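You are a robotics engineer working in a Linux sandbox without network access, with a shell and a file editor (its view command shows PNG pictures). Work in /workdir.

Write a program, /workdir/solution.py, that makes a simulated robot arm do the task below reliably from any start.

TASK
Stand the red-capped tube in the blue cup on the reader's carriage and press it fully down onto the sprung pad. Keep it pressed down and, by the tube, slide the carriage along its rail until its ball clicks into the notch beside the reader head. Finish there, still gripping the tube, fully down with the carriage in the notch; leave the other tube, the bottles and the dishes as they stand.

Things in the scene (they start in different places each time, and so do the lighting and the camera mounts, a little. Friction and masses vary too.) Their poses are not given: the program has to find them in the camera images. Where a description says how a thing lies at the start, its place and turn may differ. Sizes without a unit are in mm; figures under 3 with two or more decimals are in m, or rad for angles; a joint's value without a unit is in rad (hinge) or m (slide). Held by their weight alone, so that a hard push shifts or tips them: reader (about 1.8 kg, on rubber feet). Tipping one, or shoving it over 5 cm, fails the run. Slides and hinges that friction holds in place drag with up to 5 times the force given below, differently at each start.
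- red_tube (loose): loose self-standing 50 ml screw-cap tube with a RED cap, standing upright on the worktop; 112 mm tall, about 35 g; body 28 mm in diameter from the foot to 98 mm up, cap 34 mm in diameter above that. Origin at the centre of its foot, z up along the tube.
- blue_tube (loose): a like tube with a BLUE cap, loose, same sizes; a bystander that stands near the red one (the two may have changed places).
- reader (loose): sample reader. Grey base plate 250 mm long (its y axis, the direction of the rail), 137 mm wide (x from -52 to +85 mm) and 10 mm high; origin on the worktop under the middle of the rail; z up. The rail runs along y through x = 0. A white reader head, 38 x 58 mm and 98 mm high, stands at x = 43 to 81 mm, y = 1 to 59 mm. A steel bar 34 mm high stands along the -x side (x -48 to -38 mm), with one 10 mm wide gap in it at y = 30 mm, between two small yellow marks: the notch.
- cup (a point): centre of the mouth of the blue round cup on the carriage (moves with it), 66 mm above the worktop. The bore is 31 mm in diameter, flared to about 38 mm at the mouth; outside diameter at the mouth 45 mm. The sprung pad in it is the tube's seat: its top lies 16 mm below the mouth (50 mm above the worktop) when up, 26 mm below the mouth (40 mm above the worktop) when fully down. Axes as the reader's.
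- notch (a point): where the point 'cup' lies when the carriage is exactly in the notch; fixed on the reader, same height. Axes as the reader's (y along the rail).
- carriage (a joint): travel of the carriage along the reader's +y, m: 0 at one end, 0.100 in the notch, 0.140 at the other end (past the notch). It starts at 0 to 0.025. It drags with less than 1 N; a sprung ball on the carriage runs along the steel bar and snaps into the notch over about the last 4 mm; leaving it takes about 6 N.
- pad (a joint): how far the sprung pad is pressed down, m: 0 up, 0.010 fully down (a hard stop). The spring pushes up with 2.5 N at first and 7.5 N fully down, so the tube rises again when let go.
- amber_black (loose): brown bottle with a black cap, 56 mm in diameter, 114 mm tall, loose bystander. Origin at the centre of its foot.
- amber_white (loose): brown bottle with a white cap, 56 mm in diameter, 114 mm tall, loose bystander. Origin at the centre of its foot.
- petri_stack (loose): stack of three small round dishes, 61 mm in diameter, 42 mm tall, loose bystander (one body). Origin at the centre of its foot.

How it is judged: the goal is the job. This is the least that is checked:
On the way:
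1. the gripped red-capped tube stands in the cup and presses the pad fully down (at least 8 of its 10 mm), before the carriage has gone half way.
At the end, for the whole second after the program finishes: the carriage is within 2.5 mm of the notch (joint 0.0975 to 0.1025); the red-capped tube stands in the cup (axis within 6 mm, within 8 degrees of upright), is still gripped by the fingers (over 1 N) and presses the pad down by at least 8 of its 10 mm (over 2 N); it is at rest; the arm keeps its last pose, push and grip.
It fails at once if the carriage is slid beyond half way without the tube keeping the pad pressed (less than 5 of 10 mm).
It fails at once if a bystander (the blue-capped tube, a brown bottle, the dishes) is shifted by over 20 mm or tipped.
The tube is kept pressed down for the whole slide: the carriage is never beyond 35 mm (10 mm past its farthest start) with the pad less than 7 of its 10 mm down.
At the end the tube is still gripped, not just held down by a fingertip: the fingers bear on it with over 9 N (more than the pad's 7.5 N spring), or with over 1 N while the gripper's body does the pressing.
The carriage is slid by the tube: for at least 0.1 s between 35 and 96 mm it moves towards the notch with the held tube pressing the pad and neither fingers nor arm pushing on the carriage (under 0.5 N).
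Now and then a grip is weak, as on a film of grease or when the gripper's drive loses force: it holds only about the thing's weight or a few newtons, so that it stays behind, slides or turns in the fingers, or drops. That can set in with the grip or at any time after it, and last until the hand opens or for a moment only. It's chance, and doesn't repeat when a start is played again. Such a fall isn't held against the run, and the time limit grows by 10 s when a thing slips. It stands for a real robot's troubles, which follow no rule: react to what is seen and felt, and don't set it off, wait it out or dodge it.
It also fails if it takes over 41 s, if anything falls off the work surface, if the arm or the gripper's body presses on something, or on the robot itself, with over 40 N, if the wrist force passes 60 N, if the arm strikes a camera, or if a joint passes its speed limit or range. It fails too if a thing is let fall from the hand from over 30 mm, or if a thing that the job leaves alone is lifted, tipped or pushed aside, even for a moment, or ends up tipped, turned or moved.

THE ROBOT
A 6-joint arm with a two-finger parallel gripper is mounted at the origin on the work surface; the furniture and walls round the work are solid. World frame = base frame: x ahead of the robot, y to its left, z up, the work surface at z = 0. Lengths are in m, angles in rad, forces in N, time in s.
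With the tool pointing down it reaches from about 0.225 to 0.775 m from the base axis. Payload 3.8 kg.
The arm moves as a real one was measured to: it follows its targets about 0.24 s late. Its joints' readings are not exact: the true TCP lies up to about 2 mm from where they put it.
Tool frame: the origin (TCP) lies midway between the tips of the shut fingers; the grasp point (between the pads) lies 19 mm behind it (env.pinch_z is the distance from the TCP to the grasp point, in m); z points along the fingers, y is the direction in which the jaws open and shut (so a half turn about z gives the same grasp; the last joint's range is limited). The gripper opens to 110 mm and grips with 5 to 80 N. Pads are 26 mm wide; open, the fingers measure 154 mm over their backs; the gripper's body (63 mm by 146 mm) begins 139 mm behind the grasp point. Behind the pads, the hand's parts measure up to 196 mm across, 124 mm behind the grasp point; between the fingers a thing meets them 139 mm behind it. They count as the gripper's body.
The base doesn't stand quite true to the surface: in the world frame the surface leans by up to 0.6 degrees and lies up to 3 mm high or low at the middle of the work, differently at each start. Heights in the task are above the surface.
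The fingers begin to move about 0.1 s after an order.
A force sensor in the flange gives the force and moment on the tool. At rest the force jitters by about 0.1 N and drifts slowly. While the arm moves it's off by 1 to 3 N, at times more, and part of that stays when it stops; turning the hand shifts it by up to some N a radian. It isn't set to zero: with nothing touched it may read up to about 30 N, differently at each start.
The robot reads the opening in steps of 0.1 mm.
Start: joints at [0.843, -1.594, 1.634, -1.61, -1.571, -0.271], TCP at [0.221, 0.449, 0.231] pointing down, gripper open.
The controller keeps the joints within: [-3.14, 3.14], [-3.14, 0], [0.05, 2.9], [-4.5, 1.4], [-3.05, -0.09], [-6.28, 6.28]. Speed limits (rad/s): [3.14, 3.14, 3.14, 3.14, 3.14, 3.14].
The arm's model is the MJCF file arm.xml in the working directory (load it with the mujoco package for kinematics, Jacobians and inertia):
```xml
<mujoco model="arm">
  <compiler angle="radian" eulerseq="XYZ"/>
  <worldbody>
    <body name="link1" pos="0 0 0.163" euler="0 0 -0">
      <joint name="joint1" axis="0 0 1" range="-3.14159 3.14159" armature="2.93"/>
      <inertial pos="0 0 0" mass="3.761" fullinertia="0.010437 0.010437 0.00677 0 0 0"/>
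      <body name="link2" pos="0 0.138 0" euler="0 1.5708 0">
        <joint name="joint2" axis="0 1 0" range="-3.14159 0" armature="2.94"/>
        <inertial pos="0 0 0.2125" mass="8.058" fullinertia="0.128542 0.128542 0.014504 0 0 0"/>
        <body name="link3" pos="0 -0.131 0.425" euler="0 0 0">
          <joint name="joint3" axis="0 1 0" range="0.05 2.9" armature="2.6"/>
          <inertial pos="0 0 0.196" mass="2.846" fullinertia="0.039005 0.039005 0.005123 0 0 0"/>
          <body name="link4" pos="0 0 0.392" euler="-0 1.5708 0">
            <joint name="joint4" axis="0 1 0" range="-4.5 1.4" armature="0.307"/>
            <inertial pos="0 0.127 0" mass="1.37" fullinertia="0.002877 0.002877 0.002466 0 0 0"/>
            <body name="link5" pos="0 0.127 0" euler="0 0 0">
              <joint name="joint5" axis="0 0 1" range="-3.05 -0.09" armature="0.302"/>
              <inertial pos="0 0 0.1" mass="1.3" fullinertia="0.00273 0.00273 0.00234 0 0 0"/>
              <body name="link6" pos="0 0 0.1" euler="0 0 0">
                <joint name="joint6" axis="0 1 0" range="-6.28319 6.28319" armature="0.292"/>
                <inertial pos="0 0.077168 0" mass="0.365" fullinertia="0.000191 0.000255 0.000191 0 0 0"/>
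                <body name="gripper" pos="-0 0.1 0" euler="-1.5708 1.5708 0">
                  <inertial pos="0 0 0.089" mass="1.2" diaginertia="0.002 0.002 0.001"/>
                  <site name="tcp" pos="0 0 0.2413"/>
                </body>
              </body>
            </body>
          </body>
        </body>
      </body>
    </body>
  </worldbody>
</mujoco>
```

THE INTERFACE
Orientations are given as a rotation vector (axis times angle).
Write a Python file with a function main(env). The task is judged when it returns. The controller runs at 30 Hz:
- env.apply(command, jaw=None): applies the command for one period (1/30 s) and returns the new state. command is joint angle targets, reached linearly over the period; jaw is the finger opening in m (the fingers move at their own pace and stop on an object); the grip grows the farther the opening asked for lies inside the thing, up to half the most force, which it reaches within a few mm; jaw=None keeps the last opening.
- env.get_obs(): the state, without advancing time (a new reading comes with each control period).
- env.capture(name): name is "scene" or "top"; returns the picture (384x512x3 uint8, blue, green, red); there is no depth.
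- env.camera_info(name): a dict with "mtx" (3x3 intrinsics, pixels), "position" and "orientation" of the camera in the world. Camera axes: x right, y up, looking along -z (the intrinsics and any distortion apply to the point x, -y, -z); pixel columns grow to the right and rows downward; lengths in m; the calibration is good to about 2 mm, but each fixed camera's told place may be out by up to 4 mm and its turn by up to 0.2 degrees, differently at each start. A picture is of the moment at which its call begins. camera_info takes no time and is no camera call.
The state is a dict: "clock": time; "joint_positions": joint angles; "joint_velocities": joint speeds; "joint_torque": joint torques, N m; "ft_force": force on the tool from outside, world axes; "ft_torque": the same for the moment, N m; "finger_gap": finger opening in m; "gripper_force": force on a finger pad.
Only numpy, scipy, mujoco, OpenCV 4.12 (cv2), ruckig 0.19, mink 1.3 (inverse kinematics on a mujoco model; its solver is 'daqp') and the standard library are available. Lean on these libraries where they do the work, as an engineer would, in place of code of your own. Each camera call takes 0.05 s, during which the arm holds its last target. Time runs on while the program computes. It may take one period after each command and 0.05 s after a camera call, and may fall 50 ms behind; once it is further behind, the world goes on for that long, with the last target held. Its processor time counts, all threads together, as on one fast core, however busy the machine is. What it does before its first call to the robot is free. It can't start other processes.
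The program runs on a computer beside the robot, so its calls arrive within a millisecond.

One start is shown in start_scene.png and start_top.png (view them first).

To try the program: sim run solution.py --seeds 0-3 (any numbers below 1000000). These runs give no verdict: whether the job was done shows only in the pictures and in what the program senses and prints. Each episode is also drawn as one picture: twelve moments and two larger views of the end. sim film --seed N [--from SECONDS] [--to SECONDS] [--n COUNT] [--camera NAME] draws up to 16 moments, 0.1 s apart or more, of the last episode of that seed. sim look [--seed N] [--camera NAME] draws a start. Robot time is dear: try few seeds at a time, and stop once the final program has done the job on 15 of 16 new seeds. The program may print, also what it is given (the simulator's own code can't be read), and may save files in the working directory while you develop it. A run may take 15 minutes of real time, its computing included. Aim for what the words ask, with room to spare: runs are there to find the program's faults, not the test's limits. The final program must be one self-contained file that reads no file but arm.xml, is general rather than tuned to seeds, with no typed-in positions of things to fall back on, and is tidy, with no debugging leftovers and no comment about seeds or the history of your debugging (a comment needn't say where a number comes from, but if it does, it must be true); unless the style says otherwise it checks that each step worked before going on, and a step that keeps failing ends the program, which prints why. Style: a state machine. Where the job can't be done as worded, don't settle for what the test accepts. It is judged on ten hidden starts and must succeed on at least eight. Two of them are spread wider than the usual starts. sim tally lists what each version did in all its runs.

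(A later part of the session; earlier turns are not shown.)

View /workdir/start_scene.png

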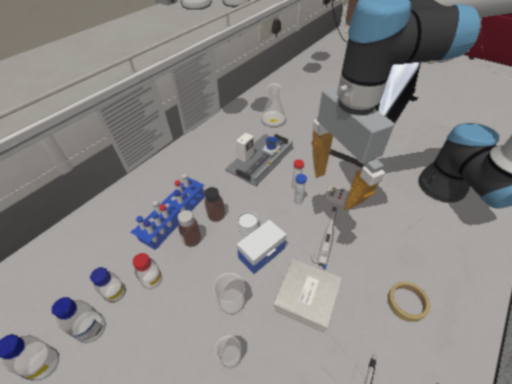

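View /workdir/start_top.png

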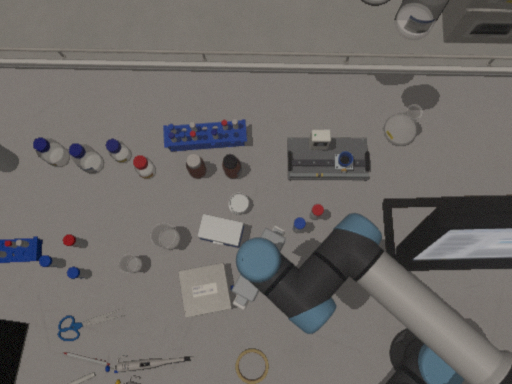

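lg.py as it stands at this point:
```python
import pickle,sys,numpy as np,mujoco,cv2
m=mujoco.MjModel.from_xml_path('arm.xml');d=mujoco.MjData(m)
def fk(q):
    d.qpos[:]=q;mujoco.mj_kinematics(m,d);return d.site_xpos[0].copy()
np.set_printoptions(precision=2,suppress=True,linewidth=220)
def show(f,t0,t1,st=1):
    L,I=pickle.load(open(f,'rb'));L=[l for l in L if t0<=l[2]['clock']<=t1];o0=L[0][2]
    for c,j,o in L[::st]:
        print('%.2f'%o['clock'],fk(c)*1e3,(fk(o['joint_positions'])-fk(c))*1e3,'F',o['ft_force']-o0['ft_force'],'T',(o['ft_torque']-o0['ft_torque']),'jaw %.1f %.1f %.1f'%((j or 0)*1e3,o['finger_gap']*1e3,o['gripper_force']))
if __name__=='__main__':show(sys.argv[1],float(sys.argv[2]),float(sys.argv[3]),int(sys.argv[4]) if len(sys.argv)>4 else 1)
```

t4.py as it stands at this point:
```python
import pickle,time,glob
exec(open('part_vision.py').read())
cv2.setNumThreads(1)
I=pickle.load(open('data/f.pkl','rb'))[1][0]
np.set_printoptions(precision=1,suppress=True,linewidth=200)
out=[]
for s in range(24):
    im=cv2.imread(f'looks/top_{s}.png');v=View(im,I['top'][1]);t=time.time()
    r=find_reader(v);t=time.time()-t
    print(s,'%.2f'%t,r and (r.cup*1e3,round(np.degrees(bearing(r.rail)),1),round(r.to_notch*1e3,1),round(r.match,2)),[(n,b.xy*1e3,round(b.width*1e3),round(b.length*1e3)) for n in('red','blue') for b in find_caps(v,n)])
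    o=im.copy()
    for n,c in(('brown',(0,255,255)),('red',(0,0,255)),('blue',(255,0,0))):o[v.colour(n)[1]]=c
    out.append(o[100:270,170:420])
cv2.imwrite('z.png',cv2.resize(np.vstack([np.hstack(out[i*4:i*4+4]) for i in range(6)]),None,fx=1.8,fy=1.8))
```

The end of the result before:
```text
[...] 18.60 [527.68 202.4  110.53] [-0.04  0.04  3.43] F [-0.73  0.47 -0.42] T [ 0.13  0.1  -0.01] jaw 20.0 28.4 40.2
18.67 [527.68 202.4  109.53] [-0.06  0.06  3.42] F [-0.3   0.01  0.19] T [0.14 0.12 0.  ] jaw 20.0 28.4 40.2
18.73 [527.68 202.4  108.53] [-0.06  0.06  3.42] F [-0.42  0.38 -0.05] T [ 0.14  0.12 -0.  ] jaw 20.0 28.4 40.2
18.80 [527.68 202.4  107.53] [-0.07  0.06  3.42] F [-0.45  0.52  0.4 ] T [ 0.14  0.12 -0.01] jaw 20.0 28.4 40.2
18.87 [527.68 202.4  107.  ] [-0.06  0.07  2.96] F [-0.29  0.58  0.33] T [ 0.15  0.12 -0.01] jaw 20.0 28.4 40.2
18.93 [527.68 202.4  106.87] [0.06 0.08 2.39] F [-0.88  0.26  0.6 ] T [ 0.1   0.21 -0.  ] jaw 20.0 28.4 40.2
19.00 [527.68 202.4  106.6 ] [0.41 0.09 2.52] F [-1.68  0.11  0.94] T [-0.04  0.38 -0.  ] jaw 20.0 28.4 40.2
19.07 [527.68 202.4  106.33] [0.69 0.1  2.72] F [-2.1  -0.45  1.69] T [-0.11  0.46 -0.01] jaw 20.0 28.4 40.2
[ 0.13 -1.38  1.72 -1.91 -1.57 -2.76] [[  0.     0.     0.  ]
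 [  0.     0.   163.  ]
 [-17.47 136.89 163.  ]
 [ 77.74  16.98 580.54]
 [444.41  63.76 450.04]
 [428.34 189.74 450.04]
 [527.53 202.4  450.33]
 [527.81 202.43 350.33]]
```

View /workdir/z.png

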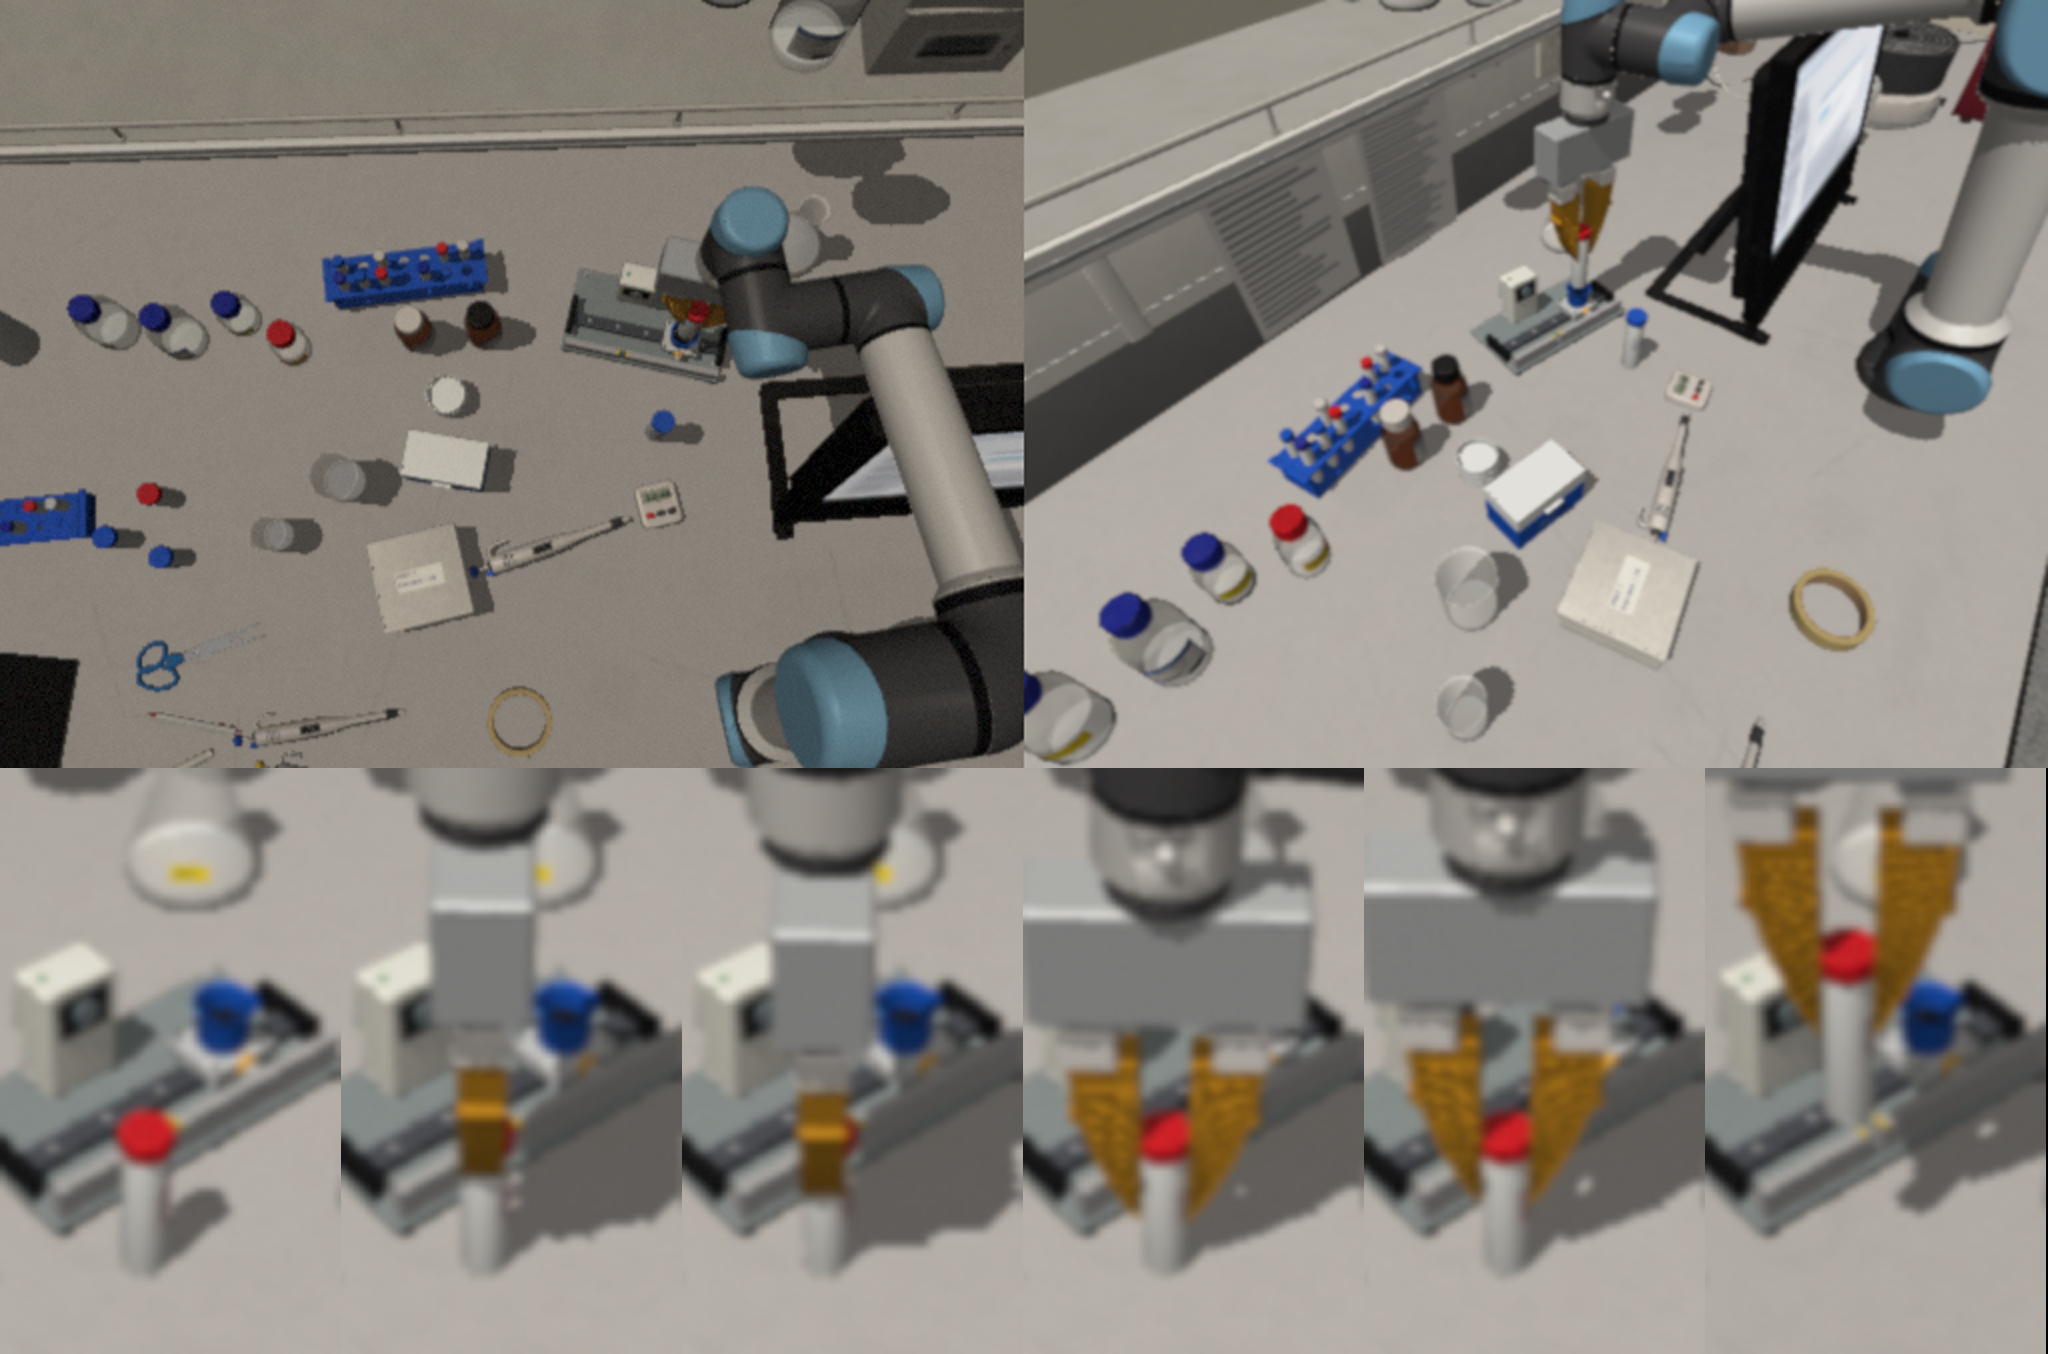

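```bash
cd /workdir; cat > t5.py <<'E'
from lg import *
exec(open('part_vision.py').read())
L,I=pickle.load(open('data/r_21450948109.pkl','rb'))
for c,j,o in L[-14:]:print(round(o['clock'],2),o['joint_torque'],(o['joint_positions']-c)*1e3,fk(o['joint_positions'])*1e3)
A=cv2.resize(I[0][1][170:290,372:512],None,fx=7,fy=7,interpolation=cv2.INTER_CUBIC);B=cv2.resize(I[-1][1][0:180,300:460],None,fx=4.667,fy=4.667,interpolation=cv2.INTER_CUBIC)
z=np.hstack([A,B]);cv2.imwrite('z.png',(255*(z/255)**.5).astype(np.uint8))
E
python t5.py
```

View /workdir/z.png

```text
18.67 [ -0.44 -32.01 -23.66  -2.93  -0.18  -0.  ] [ 0.04 -2.66 -6.06  8.87  0.14  0.  ] [527.62 202.46 112.95]
18.7 [ -0.4  -32.03 -23.66  -2.93  -0.16  -0.01] [ 0.04 -2.67 -6.05  8.88  0.14  0.  ] [527.62 202.46 112.45]
18.73 [ -0.43 -32.03 -23.65  -2.93  -0.16  -0.  ] [ 0.04 -2.67 -6.04  8.87  0.14  0.  ] [527.62 202.46 111.95]
18.77 [ -0.45 -32.03 -23.63  -2.92  -0.19  -0.  ] [ 0.05 -2.68 -6.02  8.88  0.14  0.  ] [527.61 202.47 111.45]
18.8 [ -0.44 -32.04 -23.6   -2.91  -0.2    0.01] [ 0.04 -2.7  -6.02  8.89  0.14  0.  ] [527.62 202.46 110.95]
18.83 [ -0.45 -32.04 -23.64  -2.91  -0.17   0.02] [ 0.04 -2.64 -5.88  8.68  0.15  0.  ] [527.62 202.47 110.45]
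18.87 [ -0.46 -32.08 -23.61  -2.95  -0.19   0.01] [ 0.05 -2.34 -5.2   7.69  0.15  0.  ] [527.62 202.47 109.96]
18.9 [ -0.33 -31.06 -22.59  -3.03  -0.2   -0.  ] [ 0.05 -1.97 -4.36  6.49  0.15  0.  ] [527.62 202.47 109.48]
18.93 [ -0.41 -27.6  -19.25  -2.99  -0.17  -0.01] [ 0.04 -1.92 -4.06  5.71  0.14  0.  ] [527.74 202.48 109.26]
18.97 [ -0.39 -25.82 -16.96  -3.01  -0.1    0.  ] [ 0.04 -1.99 -3.94  5.02  0.1   0.  ] [527.93 202.49 109.18]
19.0 [ -0.38 -24.6  -15.16  -3.08  -0.02  -0.01] [ 0.04 -2.08 -3.91  4.5   0.05  0.  ] [528.09 202.5  109.12]
19.03 [ -0.35 -23.62 -13.52  -3.13  -0.01  -0.01] [ 0.03 -2.17 -3.91  4.11  0.02  0.  ] [528.24 202.49 109.08]
19.07 [ -0.32 -22.72 -12.03  -3.13   0.06   0.02] [ 0.03 -2.27 -3.95  3.79 -0.02  0.  ] [528.37 202.5  109.05]
19.1 [ -0.31 -21.94 -10.7   -3.13   0.02  -0.  ] [ 0.03 -2.36 -4.01  3.54 -0.03 -0.01] [528.49 202.51 109.03]
```

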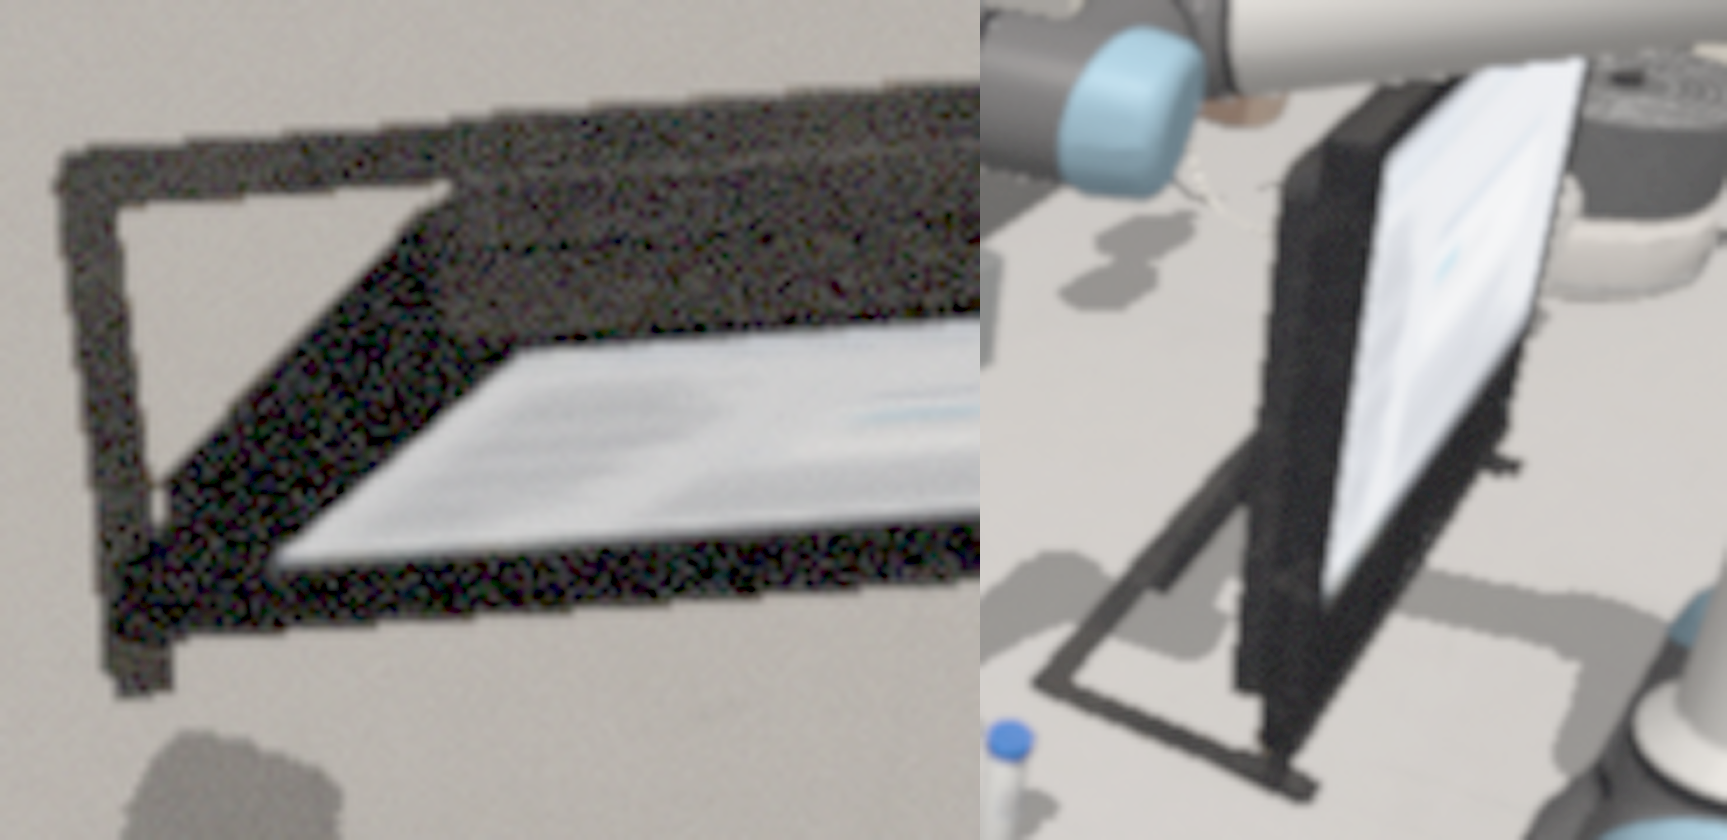

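```bash
cd /workdir; cat > t6.py <<'E'
from lg import *
exec(open('part_vision.py').read())
L,I=pickle.load(open('data/r_21450948109.pkl','rb'))
T=View(I[0][1],I[0][2]);S=View(I[-1][1],I[-1][2])
def tri(a,b):
    a=np.array([372,170])+(np.array(a)+.5)/7-.5;b=np.array([300,0])+(np.array(b)-[980,0]+.5)/4.667-.5
    zs=np.arange(-.02,.6,.001);e=[np.linalg.norm(T.locate(a,z)-S.locate(b,z)) for z in zs];z=zs[np.argmin(e)]
    print(T.locate(a,z)*1e3,round(z*1e3),round(min(e)*1e3,1))
tri((60,155),(1035,680));tri((120,695),(1310,803));tri((520,350),(1386,160));tri((270,565),(1326,605));tri((440,245),(1325,140));tri((425,208),(1283,180));tri((165,485),(1237,688))
# contact on the forearm from joint torques
o=L[-1][2];q=o['joint_positions'];dt=o['joint_torque']-L[-9][2]['joint_torque'];fk(q)
print(dt, d.xpos[3]*1e3,d.xpos[4]*1e3)
u=(d.xpos[4]-d.xpos[3])/.392
ax=d.xaxis[1]
for s in np.arange(.22,.42,.02):
    P=d.xpos[3]+s*u;A=np.array([np.cross(d.xaxis[j],P-d.xanchor[j]) for j in range(3)])
    F=np.linalg.solve(A,-dt[:3]);print(round(s,2),P*1e3,F,'along',round(F@u,1))
E
python t6.py
```

```text
[457.4   77.98] -2 7.2
[217.14  68.1 ] -10 2.7
[305.95  44.95] 427 3.0
[261.4   42.64] 140 5.3
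[337.97  70.88] 439 6.2
[354.76  64.41] 411 3.0
[302.34  58.49] 55 7.1
[ 0.14 10.11 12.94 -0.23  0.19 -0.03] [ 77.74  16.98 580.54] [444.41  63.76 450.04]
0.22 [283.53  43.23 507.3 ] [17.31  2.16 56.2 ] along -2.3
0.24 [302.23  45.62 500.64] [16.4   2.03 51.33] along -1.5
0.26 [320.94  48.01 493.99] [15.62  1.92 47.21] along -0.9
0.28 [339.65  50.4  487.33] [14.96  1.82 43.67] along -0.3
0.3 [358.36  52.78 480.67] [14.38  1.74 40.61] along 0.1
0.32 [377.06  55.17 474.01] [13.88  1.67 37.93] along 0.6
0.34 [395.77  57.56 467.35] [13.44  1.61 35.57] along 0.9
0.36 [414.48  59.94 460.7 ] [13.04  1.56 33.47] along 1.2
0.38 [433.19  62.33 454.04] [12.69  1.51 31.59] along 1.5
0.4 [451.89  64.72 447.38] [12.37  1.47 29.9 ] along 1.8
```

```bash
cd /workdir; cat > t7.py <<'E'
from lg import *
import glob
exec(open('part_vision.py').read())
L,I=pickle.load(open('data/r_21450948109.pkl','rb'))
T=View(I[0][1],I[0][2]);S=View(I[1][1],I[1][2])
# is the monitor fixed?  register every start to a calibrated picture by the scenery away from it
sift=cv2.SIFT_create(contrastThreshold=.01);g=lambda im:cv2.equalizeHist(cv2.cvtColor(cv2.GaussianBlur(im,(0,0),.8),6))
ref=cv2.imread('looks/top_2.png');M=np.zeros((384,512),np.uint8);M[100:,:165]=1;M[205:,:235]=1;M[345:,:290]=1;M[105:150,165:240]=1;M[95:140,380:420]=1
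k0,d0=sift.detectAndCompute(g(ref),M)
for s in range(24):
    im=cv2.imread(f'looks/top_{s}.png');k,dd=sift.detectAndCompute(g(im),None)
    mm=[a for a,b in cv2.BFMatcher().knnMatch(d0,dd,k=2) if a.distance<.8*b.distance]
    H,_=cv2.estimateAffine2D(np.float32([k[a.trainIdx].pt for a in mm]),np.float32([k0[a.queryIdx].pt for a in mm]),ransacReprojThreshold=1.5)
    w=cv2.warpAffine(im,H,(512,384),borderValue=(99,99,99));dk=cv2.blur(w,(3,3)).max(2)[180:235,370:400]<42
    v,u=np.nonzero(dk);i=np.argmin(u+v);print((T.locate(np.array([u[i]+370.,v[i]+180]),0)*1e3).round(),end=' ')
print()
# shelf edge: line along y; intersect the planes seen by both cameras
im=S.image.astype(np.uint8).copy()
for name,v in (('rail',65),('edge',74)):
  print(name,[(z,int(T.locate(np.array([256.,v]),z)[0]*1e3)) for z in(.2,.3,.4)])
for z,c in((.2,(0,0,255)),(.3,(0,255,0)),(.4,(255,0,0))):
    x=T.locate(np.array([256.,74]),z)[0];p=S.project(np.array([[x,-.3,z],[x,.8,z]])).astype(int);cv2.line(im,p[0],p[1],c)
cv2.imwrite('z.png',cv2.resize(im,None,fx=2,fy=2))
exec(open('part_arm.py').read())
a=Arm();LO,HI=np.array([.25,-.5,0]),np.array([.345,.07,.438])
def clr(xy,z,al,be):
    R=Rotation.from_euler('ZY',[be,al]).as_matrix()@np.diag([-1,1,-1.]);p=np.array([*xy,z])+.025*R[:,2]
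    a.configuration.update(np.array([.4,-1.4,1.7,-1.9,-1.57,0-be+.4-1.57]));a.task.set_target(mink.SE3.from_rotation_and_translation(mink.SO3.from_matrix(R),p))
    for _ in range(25):a.configuration.integrate_inplace(np.clip(mink.solve_ik(a.configuration,[a.task],1,'daqp',damping=1e-6),-.4,.4),1)
    D=a.configuration.data;X=D.xpos;ax=D.xaxis
    caps=[(X[3],X[4],.048),(X[4]-.03*ax[3],X[5],.05),(X[5]-.03*ax[4],X[6],.05),(X[6],X[7]+.08*R[:,2],.05),(X[3],X[3]+.13*ax[2],.065),(X[7]+.09*R[:,2]+.07*R[:,1],X[7]+.09*R[:,2]-.07*R[:,1],.04)]
    return min(np.linalg.norm(np.maximum(0,np.maximum(LO-P,P-HI)),axis=1).min()-r for P,r in((np.linspace(u,v,30),r) for u,v,r in caps))*1e3
for xy,z in [((.528,.204),.135),((.57,.14),.135),((.5,.15),.135),((.44,.17),.135),((.40,.2),.135),((.40,.14),.135),((.36,.17),.095),((.43,.12),.095),((.32,.22),.095),((.32,.16),.095),((.38,.27),.095),((.30,.33),.095)]:
    print(xy,z,'vertical',round(clr(xy,z,0,0)))
    for al in(20,30,40):print('   ',al,[round(clr(xy,z,np.radians(al),np.radians(be))) for be in range(-30,181,15)])
E
python t7.py
```

View /workdir/z.png

```text
[456.  73.] [453.  73.] [456.  70.] [453.  70.] [456.  79.] [456.  73.] [456.  66.] [453.  82.] [456.  79.] [456.  70.] [450.  79.] [462.  66.] [453.  76.] [456.  60.] [452.  57.] [453.  67.] [456.  76.] [450.  76.] [456.  66.] [453.  76.] [436.  46.] [456.  73.] [456.  73.] [453.  89.] 
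rail [(0.2, 799), (0.3, 748), (0.4, 698)]
edge [(0.2, 771), (0.3, 723), (0.4, 675)]
(0.528, 0.204) 0.135 vertical -2
    20 [22, 24, 25, 24, 23, 24, 25, 25, 23, 16, 6, -9, -26, -45, -48]
    30 [19, 18, 15, 13, 14, 21, 31, 37, 39, 33, 19, 0, -21, -50, -50]
    40 [7, -5, -21, -29, -27, -13, 7, 36, 46, 44, 31, 13, -2, -39, -50]
(0.57, 0.14) 0.135 vertical 5
    20 [24, 24, 24, 23, 22, 21, 18, 12, 3, -9, -24, -39, -48, -48, -48]
    30 [16, 10, 1, -1, 3, 10, 13, 14, 9, -1, -16, -37, -48, -50, -50]
    40 [-10, -31, -45, -49, -41, -25, -3, 18, 21, 14, -3, -26, -45, -50, -50]
(0.5, 0.15) 0.135 vertical -15
    20 [17, 21, 23, 23, 21, 17, 11, 3, -6, -18, -31, -46, -50, -50, -50]
    30 [19, 21, 21, 21, 19, 17, 17, 17, 13, 3, -13, -37, -50, -50, -50]
    40 [11, 10, 6, 4, 4, 10, 21, 29, 29, 18, 2, -9, -45, -50, -28]
(0.44, 0.17) 0.135 vertical -36
    20 [3, 10, 13, 13, 11, 8, 6, 4, 1, -18, -36, -50, -50, -50, -50]
    30 [9, 16, 19, 19, 17, 19, 23, 27, 23, 12, -1, -21, -50, -39, -15]
    40 [8, 12, 13, 12, 12, 22, 34, 40, 38, 30, 22, 9, -29, -16, -7]
(0.4, 0.2) 0.135 vertical -37
    20 [-7, 1, 5, 6, 8, 14, 19, 21, 10, 1, -10, -26, -47, -49, -33]
    30 [0, 9, 13, 14, 19, 29, 38, 40, 38, 32, 24, 7, -24, -20, 4]
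    40 [0, 9, 11, 12, 20, 35, 46, 53, 55, 52, 48, 38, 3, 2, 20]
(0.4, 0.14) 0.135 vertical -37
    20 [-10, -3, 1, 1, -1, -7, -14, -23, -46, -50, -50, -50, -41, -26, -28]
    30 [-2, 7, 11, 11, 8, 4, 6, 9, 1, -10, -26, -49, -19, -21, -40]
    40 [-1, 7, 10, 10, 8, 11, 21, 27, 23, 17, 10, -19, -4, -17, -40]
(0.36, 0.17) 0.095 vertical -50
    20 [-48, -45, -43, -40, -41, -28, -23, -26, -24, -28, -39, -45, -21, 1, -10]
    30 [-44, -33, -26, -24, -21, -6, 5, 9, 11, 15, 1, -19, -2, 9, -10]
    40 [-38, -25, -19, -17, -11, 9, 23, 30, 34, 40, 40, 14, 15, 13, -10]
(0.43, 0.12) 0.095 vertical -50
    20 [-33, -25, -21, -21, -24, -31, -42, -47, -47, -50, -50, -50, -50, -38, -26]
    30 [-20, -12, -8, -8, -11, -19, -23, -18, -21, -28, -43, -50, -36, -34, -18]
    40 [-17, -9, -6, -6, -9, -12, -4, 4, 1, -2, -8, -38, -19, -37, -36]
(0.32, 0.22) 0.095 vertical -50
    20 [-50, -49, -45, -26, -13, 0, 9, 14, 19, 19, 8, -7, -9, 6, 23]
    30 [-48, -44, -35, -16, 6, 21, 31, 40, 46, 52, 52, 30, 20, 30, 40]
    40 [-48, -36, -27, -11, 15, 34, 47, 59, 68, 75, 82, 67, 48, 50, 41]
(0.32, 0.16) 0.095 vertical -33
    20 [-50, -50, -50, -50, -50, -50, -45, -36, -34, -39, -33, -7, 11, -6, -20]
    30 [-48, -48, -42, -39, -33, -14, -3, 4, 13, 7, -6, 3, 24, 0, -20]
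    40 [-48, -41, -32, -30, -20, 3, 17, 26, 36, 48, 32, 25, 38, 11, -17]
(0.38, 0.27) 0.095 vertical -31
    20 [-40, -26, -9, 8, 21, 31, 36, 39, 40, 39, 36, 32, 19, -6, -32]
    30 [-31, -19, -5, 14, 31, 43, 52, 59, 63, 64, 62, 59, 45, 10, -12]
    40 [-26, -15, -6, 13, 32, 45, 59, 71, 81, 85, 84, 82, 71, 33, 13]
(0.3, 0.33) 0.095 vertical 24
    20 [-23, 3, 20, 35, 48, 60, 70, 78, 83, 87, 87, 85, 82, 58, 34]
    30 [-30, -3, 21, 40, 56, 70, 84, 95, 104, 110, 112, 111, 108, 84, 55]
    40 [-46, -12, 18, 40, 57, 73, 90, 106, 119, 129, 133, 132, 129, 111, 77]
```

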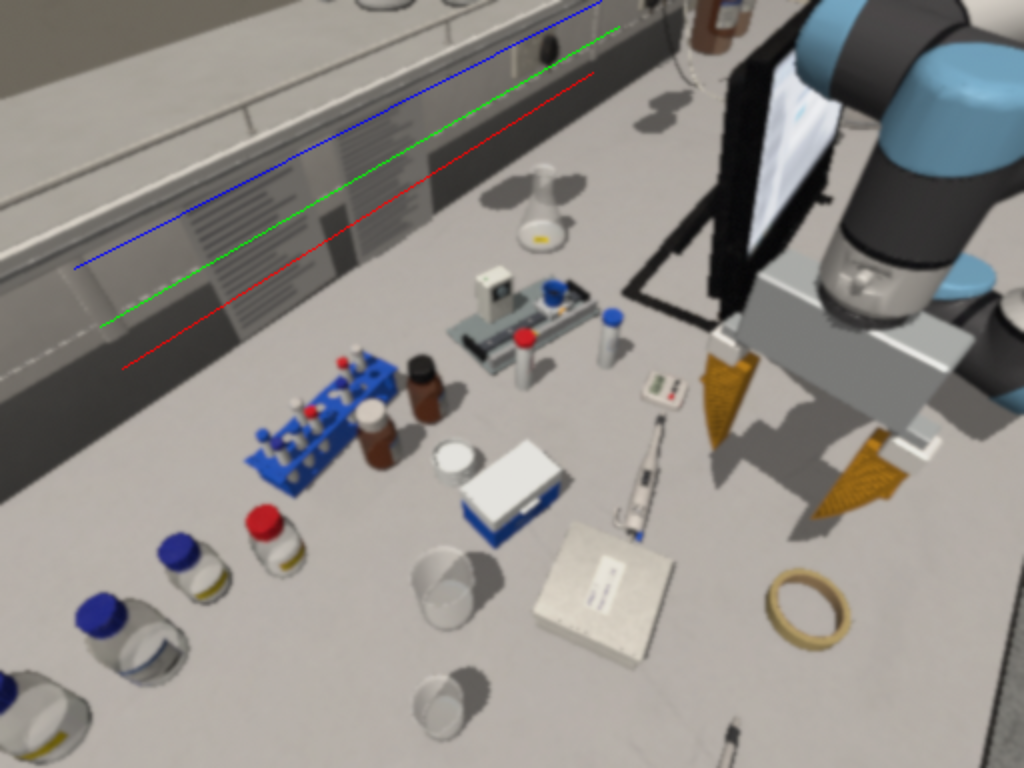

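```bash
cd /workdir; for s in $(seq 24 79); do p=$(sim look --seed $s --camera top | awk '{print $2}'); mv $p looks/top_$s.png; done
cat > t8.py <<'E'
from lg import *
exec(open('part_vision.py').read())
L,I=pickle.load(open('data/r_21450948109.pkl','rb'))
T=View(I[0][1],I[0][2]);S=View(I[1][1],I[1][2])
# front views: resample both pictures on the planes x = const
rows=[]
ys=np.arange(.9,-.3,-.002);
for name,V in(('top',T),('scene',S)):
    r=[]
    for z in(.42,.46,.50):
        Y,X=np.meshgrid(ys[::1],np.arange(.80,.56,-.002));P=np.stack([X,Y,0*X+z],-1);uv=V.project(P).astype(np.float32)
        im=cv2.remap(V.image.astype(np.uint8),uv[...,0],uv[...,1],cv2.INTER_CUBIC);im[::10,:12]=(0,0,255);im[::50,:30]=(0,255,0);r.append(im)
    rows.append(np.vstack(r))
cv2.imwrite('z.png',cv2.resize(np.hstack(rows),None,fx=1.6,fy=3))
sift=cv2.SIFT_create(contrastThreshold=.01);g=lambda im:cv2.equalizeHist(cv2.cvtColor(cv2.GaussianBlur(im,(0,0),.8),6))
ref=cv2.imread('looks/top_2.png');M=np.zeros((384,512),np.uint8);M[100:,:165]=1;M[205:,:235]=1;M[345:,:290]=1;M[105:150,165:240]=1;M[95:140,380:420]=1;M[185:275,375:410]=1
k0,d0=sift.detectAndCompute(g(ref),M);out=[]
for s in range(80):
    im=cv2.imread(f'looks/top_{s}.png');k,dd=sift.detectAndCompute(g(im),None)
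    mm=[a for a,b in cv2.BFMatcher().knnMatch(d0,dd,k=2) if a.distance<.8*b.distance]
    H,_=cv2.estimateAffine2D(np.float32([k[a.trainIdx].pt for a in mm]),np.float32([k0[a.queryIdx].pt for a in mm]),ransacReprojThreshold=1.5)
    w=cv2.warpAffine(im,H,(512,384),borderValue=(99,99,99));cv2.imwrite(f'looks/reg_{s}.png',w);v=View(w,I[0][2]);r=find_reader(v)
    R,B=find_caps(v,'red'),find_caps(v,'blue')
    print(s,r and (r.cup*1e3).round(),r and round(np.degrees(bearing(r.rail))),r and round(r.match,2),[(b.xy*1e3).round() for b in R],[(b.xy*1e3).round() for b in B],R and B and round(np.linalg.norm(R[0].xy-B[0].xy)*1e3))
E
OMP_NUM_THREADS=1 python t8.py
```

View /workdir/z.png

```text
0 [531. 187.] 76 0.91 [array([390., 185.])] [array([360., 343.])] 161
1 [454. 296.] 128 0.72 [array([366., 241.])] [array([412., 184.])] 73
2 [528. 205.] 76 0.83 [array([469., 372.])] [array([385., 250.])] 148
3 [561. 157.] 103 0.91 [array([430., 282.])] [array([384., 345.])] 78
4 [529. 281.] 80 0.91 [array([392., 181.])] [array([351., 354.])] 178
5 [535. 254.] 90 0.91 [array([482., 132.])] [array([421., 302.])] 181
6 [468. 330.] 90 0.89 [array([356., 323.])] [] []
7 [480. 195.] 76 0.88 [array([305., 334.])] [] []
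8 [565. 213.] 97 0.9 [array([427., 342.])] [array([343., 327.])] 85
9 [484. 198.] 104 0.84 [array([343., 352.])] [array([358., 259.])] 94
10 [553. 184.] 82 0.89 [array([451., 297.])] [array([379., 305.])] 73
11 [495. 188.] 63 0.83 [array([379., 310.])] [array([430., 277.])] 61
12 [460. 226.] 63 0.92 [array([420., 379.])] [array([376., 264.])] 123
13 [494. 184.] 81 0.92 [array([392., 278.])] [array([374., 353.])] 78
14 [545. 226.] 79 0.9 [array([481., 392.])] [] []
15 [519. 363.] 99 0.9 [array([466., 135.])] [array([398., 358.])] 234
16 [511. 259.] 68 0.89 [array([437., 360.])] [array([361., 235.])] 145
17 [530. 245.] 91 0.86 [array([298., 358.])] [array([374., 228.])] 151
18 [439. 228.] 89 0.91 [] [] []
19 [486. 257.] 78 0.93 [array([388., 382.])] [] []
20 [525. 281.] 74 0.76 [array([400., 374.])] [] []
21 [551. 217.] 90 0.83 [array([437., 225.])] [array([358., 328.])] 130
22 [531. 218.] 80 0.93 [array([354., 236.])] [array([409., 274.])] 67
23 [546. 165.] 86 0.84 [array([464., 378.])] [] []
24 [448. 314.] 88 0.85 [array([399., 190.])] [array([351., 326.])] 144
25 [541. 249.] 94 0.8 [array([416., 300.])] [array([365., 359.])] 78
26 [547. 327.] 108 0.94 [array([408., 418.])] [] []
27 [513. 187.] 83 0.85 [] [] []
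28 [554. 193.] 84 0.77 [array([470., 347.])] [array([397., 323.])] 76
29 [512. 312.] 73 0.94 [array([382., 282.])] [array([367., 360.])] 80
30 [471. 226.] 77 0.8 [array([297., 336.])] [array([367., 345.])] 71
31 [534. 249.] 103 0.7 [array([412., 293.])] [] []
32 [506. 207.] 97 0.91 [array([351., 256.])] [array([355., 342.])] 85
33 [558. 271.] 94 0.84 [array([456., 301.])] [array([348., 333.])] 112
34 [471. 214.] 94 0.87 [array([354., 362.])] [array([363., 263.])] 99
35 [555. 227.] 123 0.91 [array([392., 303.])] [array([398., 207.])] 96
36 [516. 240.] 105 0.89 [array([364., 390.])] [array([406., 212.])] 183
37 [508. 256.] 93 0.9 [array([418., 146.])] [array([399., 319.])] 174
38 [494. 196.] 77 0.91 [array([370., 288.])] [] []
39 [570. 170.] 88 0.92 [array([404., 299.])] [array([394., 223.])] 77
40 [472. 213.] 67 0.93 [array([385., 266.])] [] []
41 [540. 374.] 131 0.9 [array([465., 250.])] [array([384., 240.])] 81
42 [526. 268.] 115 0.83 [array([397., 292.])] [] []
43 [541. 294.] 96 0.9 [array([384., 231.])] [array([343., 294.])] 75
44 [506. 289.] 130 0.79 [array([444., 209.])] [array([371., 293.])] 112
45 [491. 282.] 91 0.81 [array([450., 155.])] [array([365., 314.])] 180
46 [540. 213.] 78 0.89 [array([404., 326.])] [] []
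47 [524. 307.] 86 0.93 [array([379., 280.])] [] []
48 [564. 175.] 90 0.75 [array([446., 280.])] [array([386., 320.])] 72
49 [524. 271.] 92 0.93 [array([430., 236.])] [array([407., 312.])] 79
50 [564. 251.] 91 0.82 [array([434., 251.])] [array([375., 218.])] 68
51 [498. 344.] 94 0.91 [array([378., 287.])] [array([397., 364.])] 80
52 [517. 193.] 74 0.9 [array([424., 245.])] [array([402., 353.])] 110
53 [526. 313.] 114 0.87 [array([402., 305.])] [array([343., 354.])] 77
54 [491. 287.] 78 0.91 [array([420., 194.])] [array([364., 345.])] 161
55 [556. 277.] 94 0.83 [array([452., 256.])] [array([351., 356.])] 142
56 [504. 211.] 104 0.82 [array([345., 325.])] [array([374., 223.])] 106
57 [567. 156.] 98 0.93 [array([372., 245.])] [] []
58 [438. 326.] 75 0.87 [array([478., 150.])] [array([328., 327.])] 232
59 [456. 341.] 90 0.91 [array([498., 209.])] [] []
60 [543. 316.] 135 0.83 [] [array([425., 178.])] []
61 [548. 272.] 109 0.92 [array([402., 268.])] [] []
62 [509. 213.] 86 0.93 [array([413., 365.])] [array([383., 231.])] 137
63 [572. 199.] 92 0.8 [array([465., 324.])] [array([378., 237.])] 124
64 [548. 298.] 106 0.9 [array([470., 217.])] [array([347., 326.])] 165
65 [508. 228.] 97 0.77 [array([428., 438.])] [array([360., 235.])] 213
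66 [458. 196.] 77 0.89 [array([440., 445.])] [array([358., 235.])] 226
67 [428. 183.] 80 0.82 [] [] []
68 [542. 351.] 116 0.85 [array([464., 289.])] [array([404., 277.])] 61
69 [519. 240.] 100 0.93 [array([382., 400.])] [] []
70 [533. 363.] 125 0.86 [array([393., 270.])] [] []
71 [538. 137.] 98 0.87 [array([354., 257.])] [array([397., 338.])] 91
72 [490. 217.] 86 0.86 [array([336., 325.])] [array([398., 269.])] 83
73 [541. 155.] 92 0.83 [array([419., 228.])] [array([353., 303.])] 100
74 [535. 208.] 93 0.83 [array([487., 431.])] [] []
75 [553. 199.] 93 0.82 [array([429., 317.])] [array([379., 274.])] 66
76 [499. 372.] 94 0.86 [array([380., 349.])] [array([372., 277.])] 72
77 [542. 319.] 105 0.85 [array([452., 277.])] [array([354., 257.])] 100
78 [534. 246.] 102 0.91 [array([428., 229.])] [array([378., 311.])] 96
79 [513. 251.] 92 0.93 [array([389., 248.])] [array([371., 333.])] 87
```

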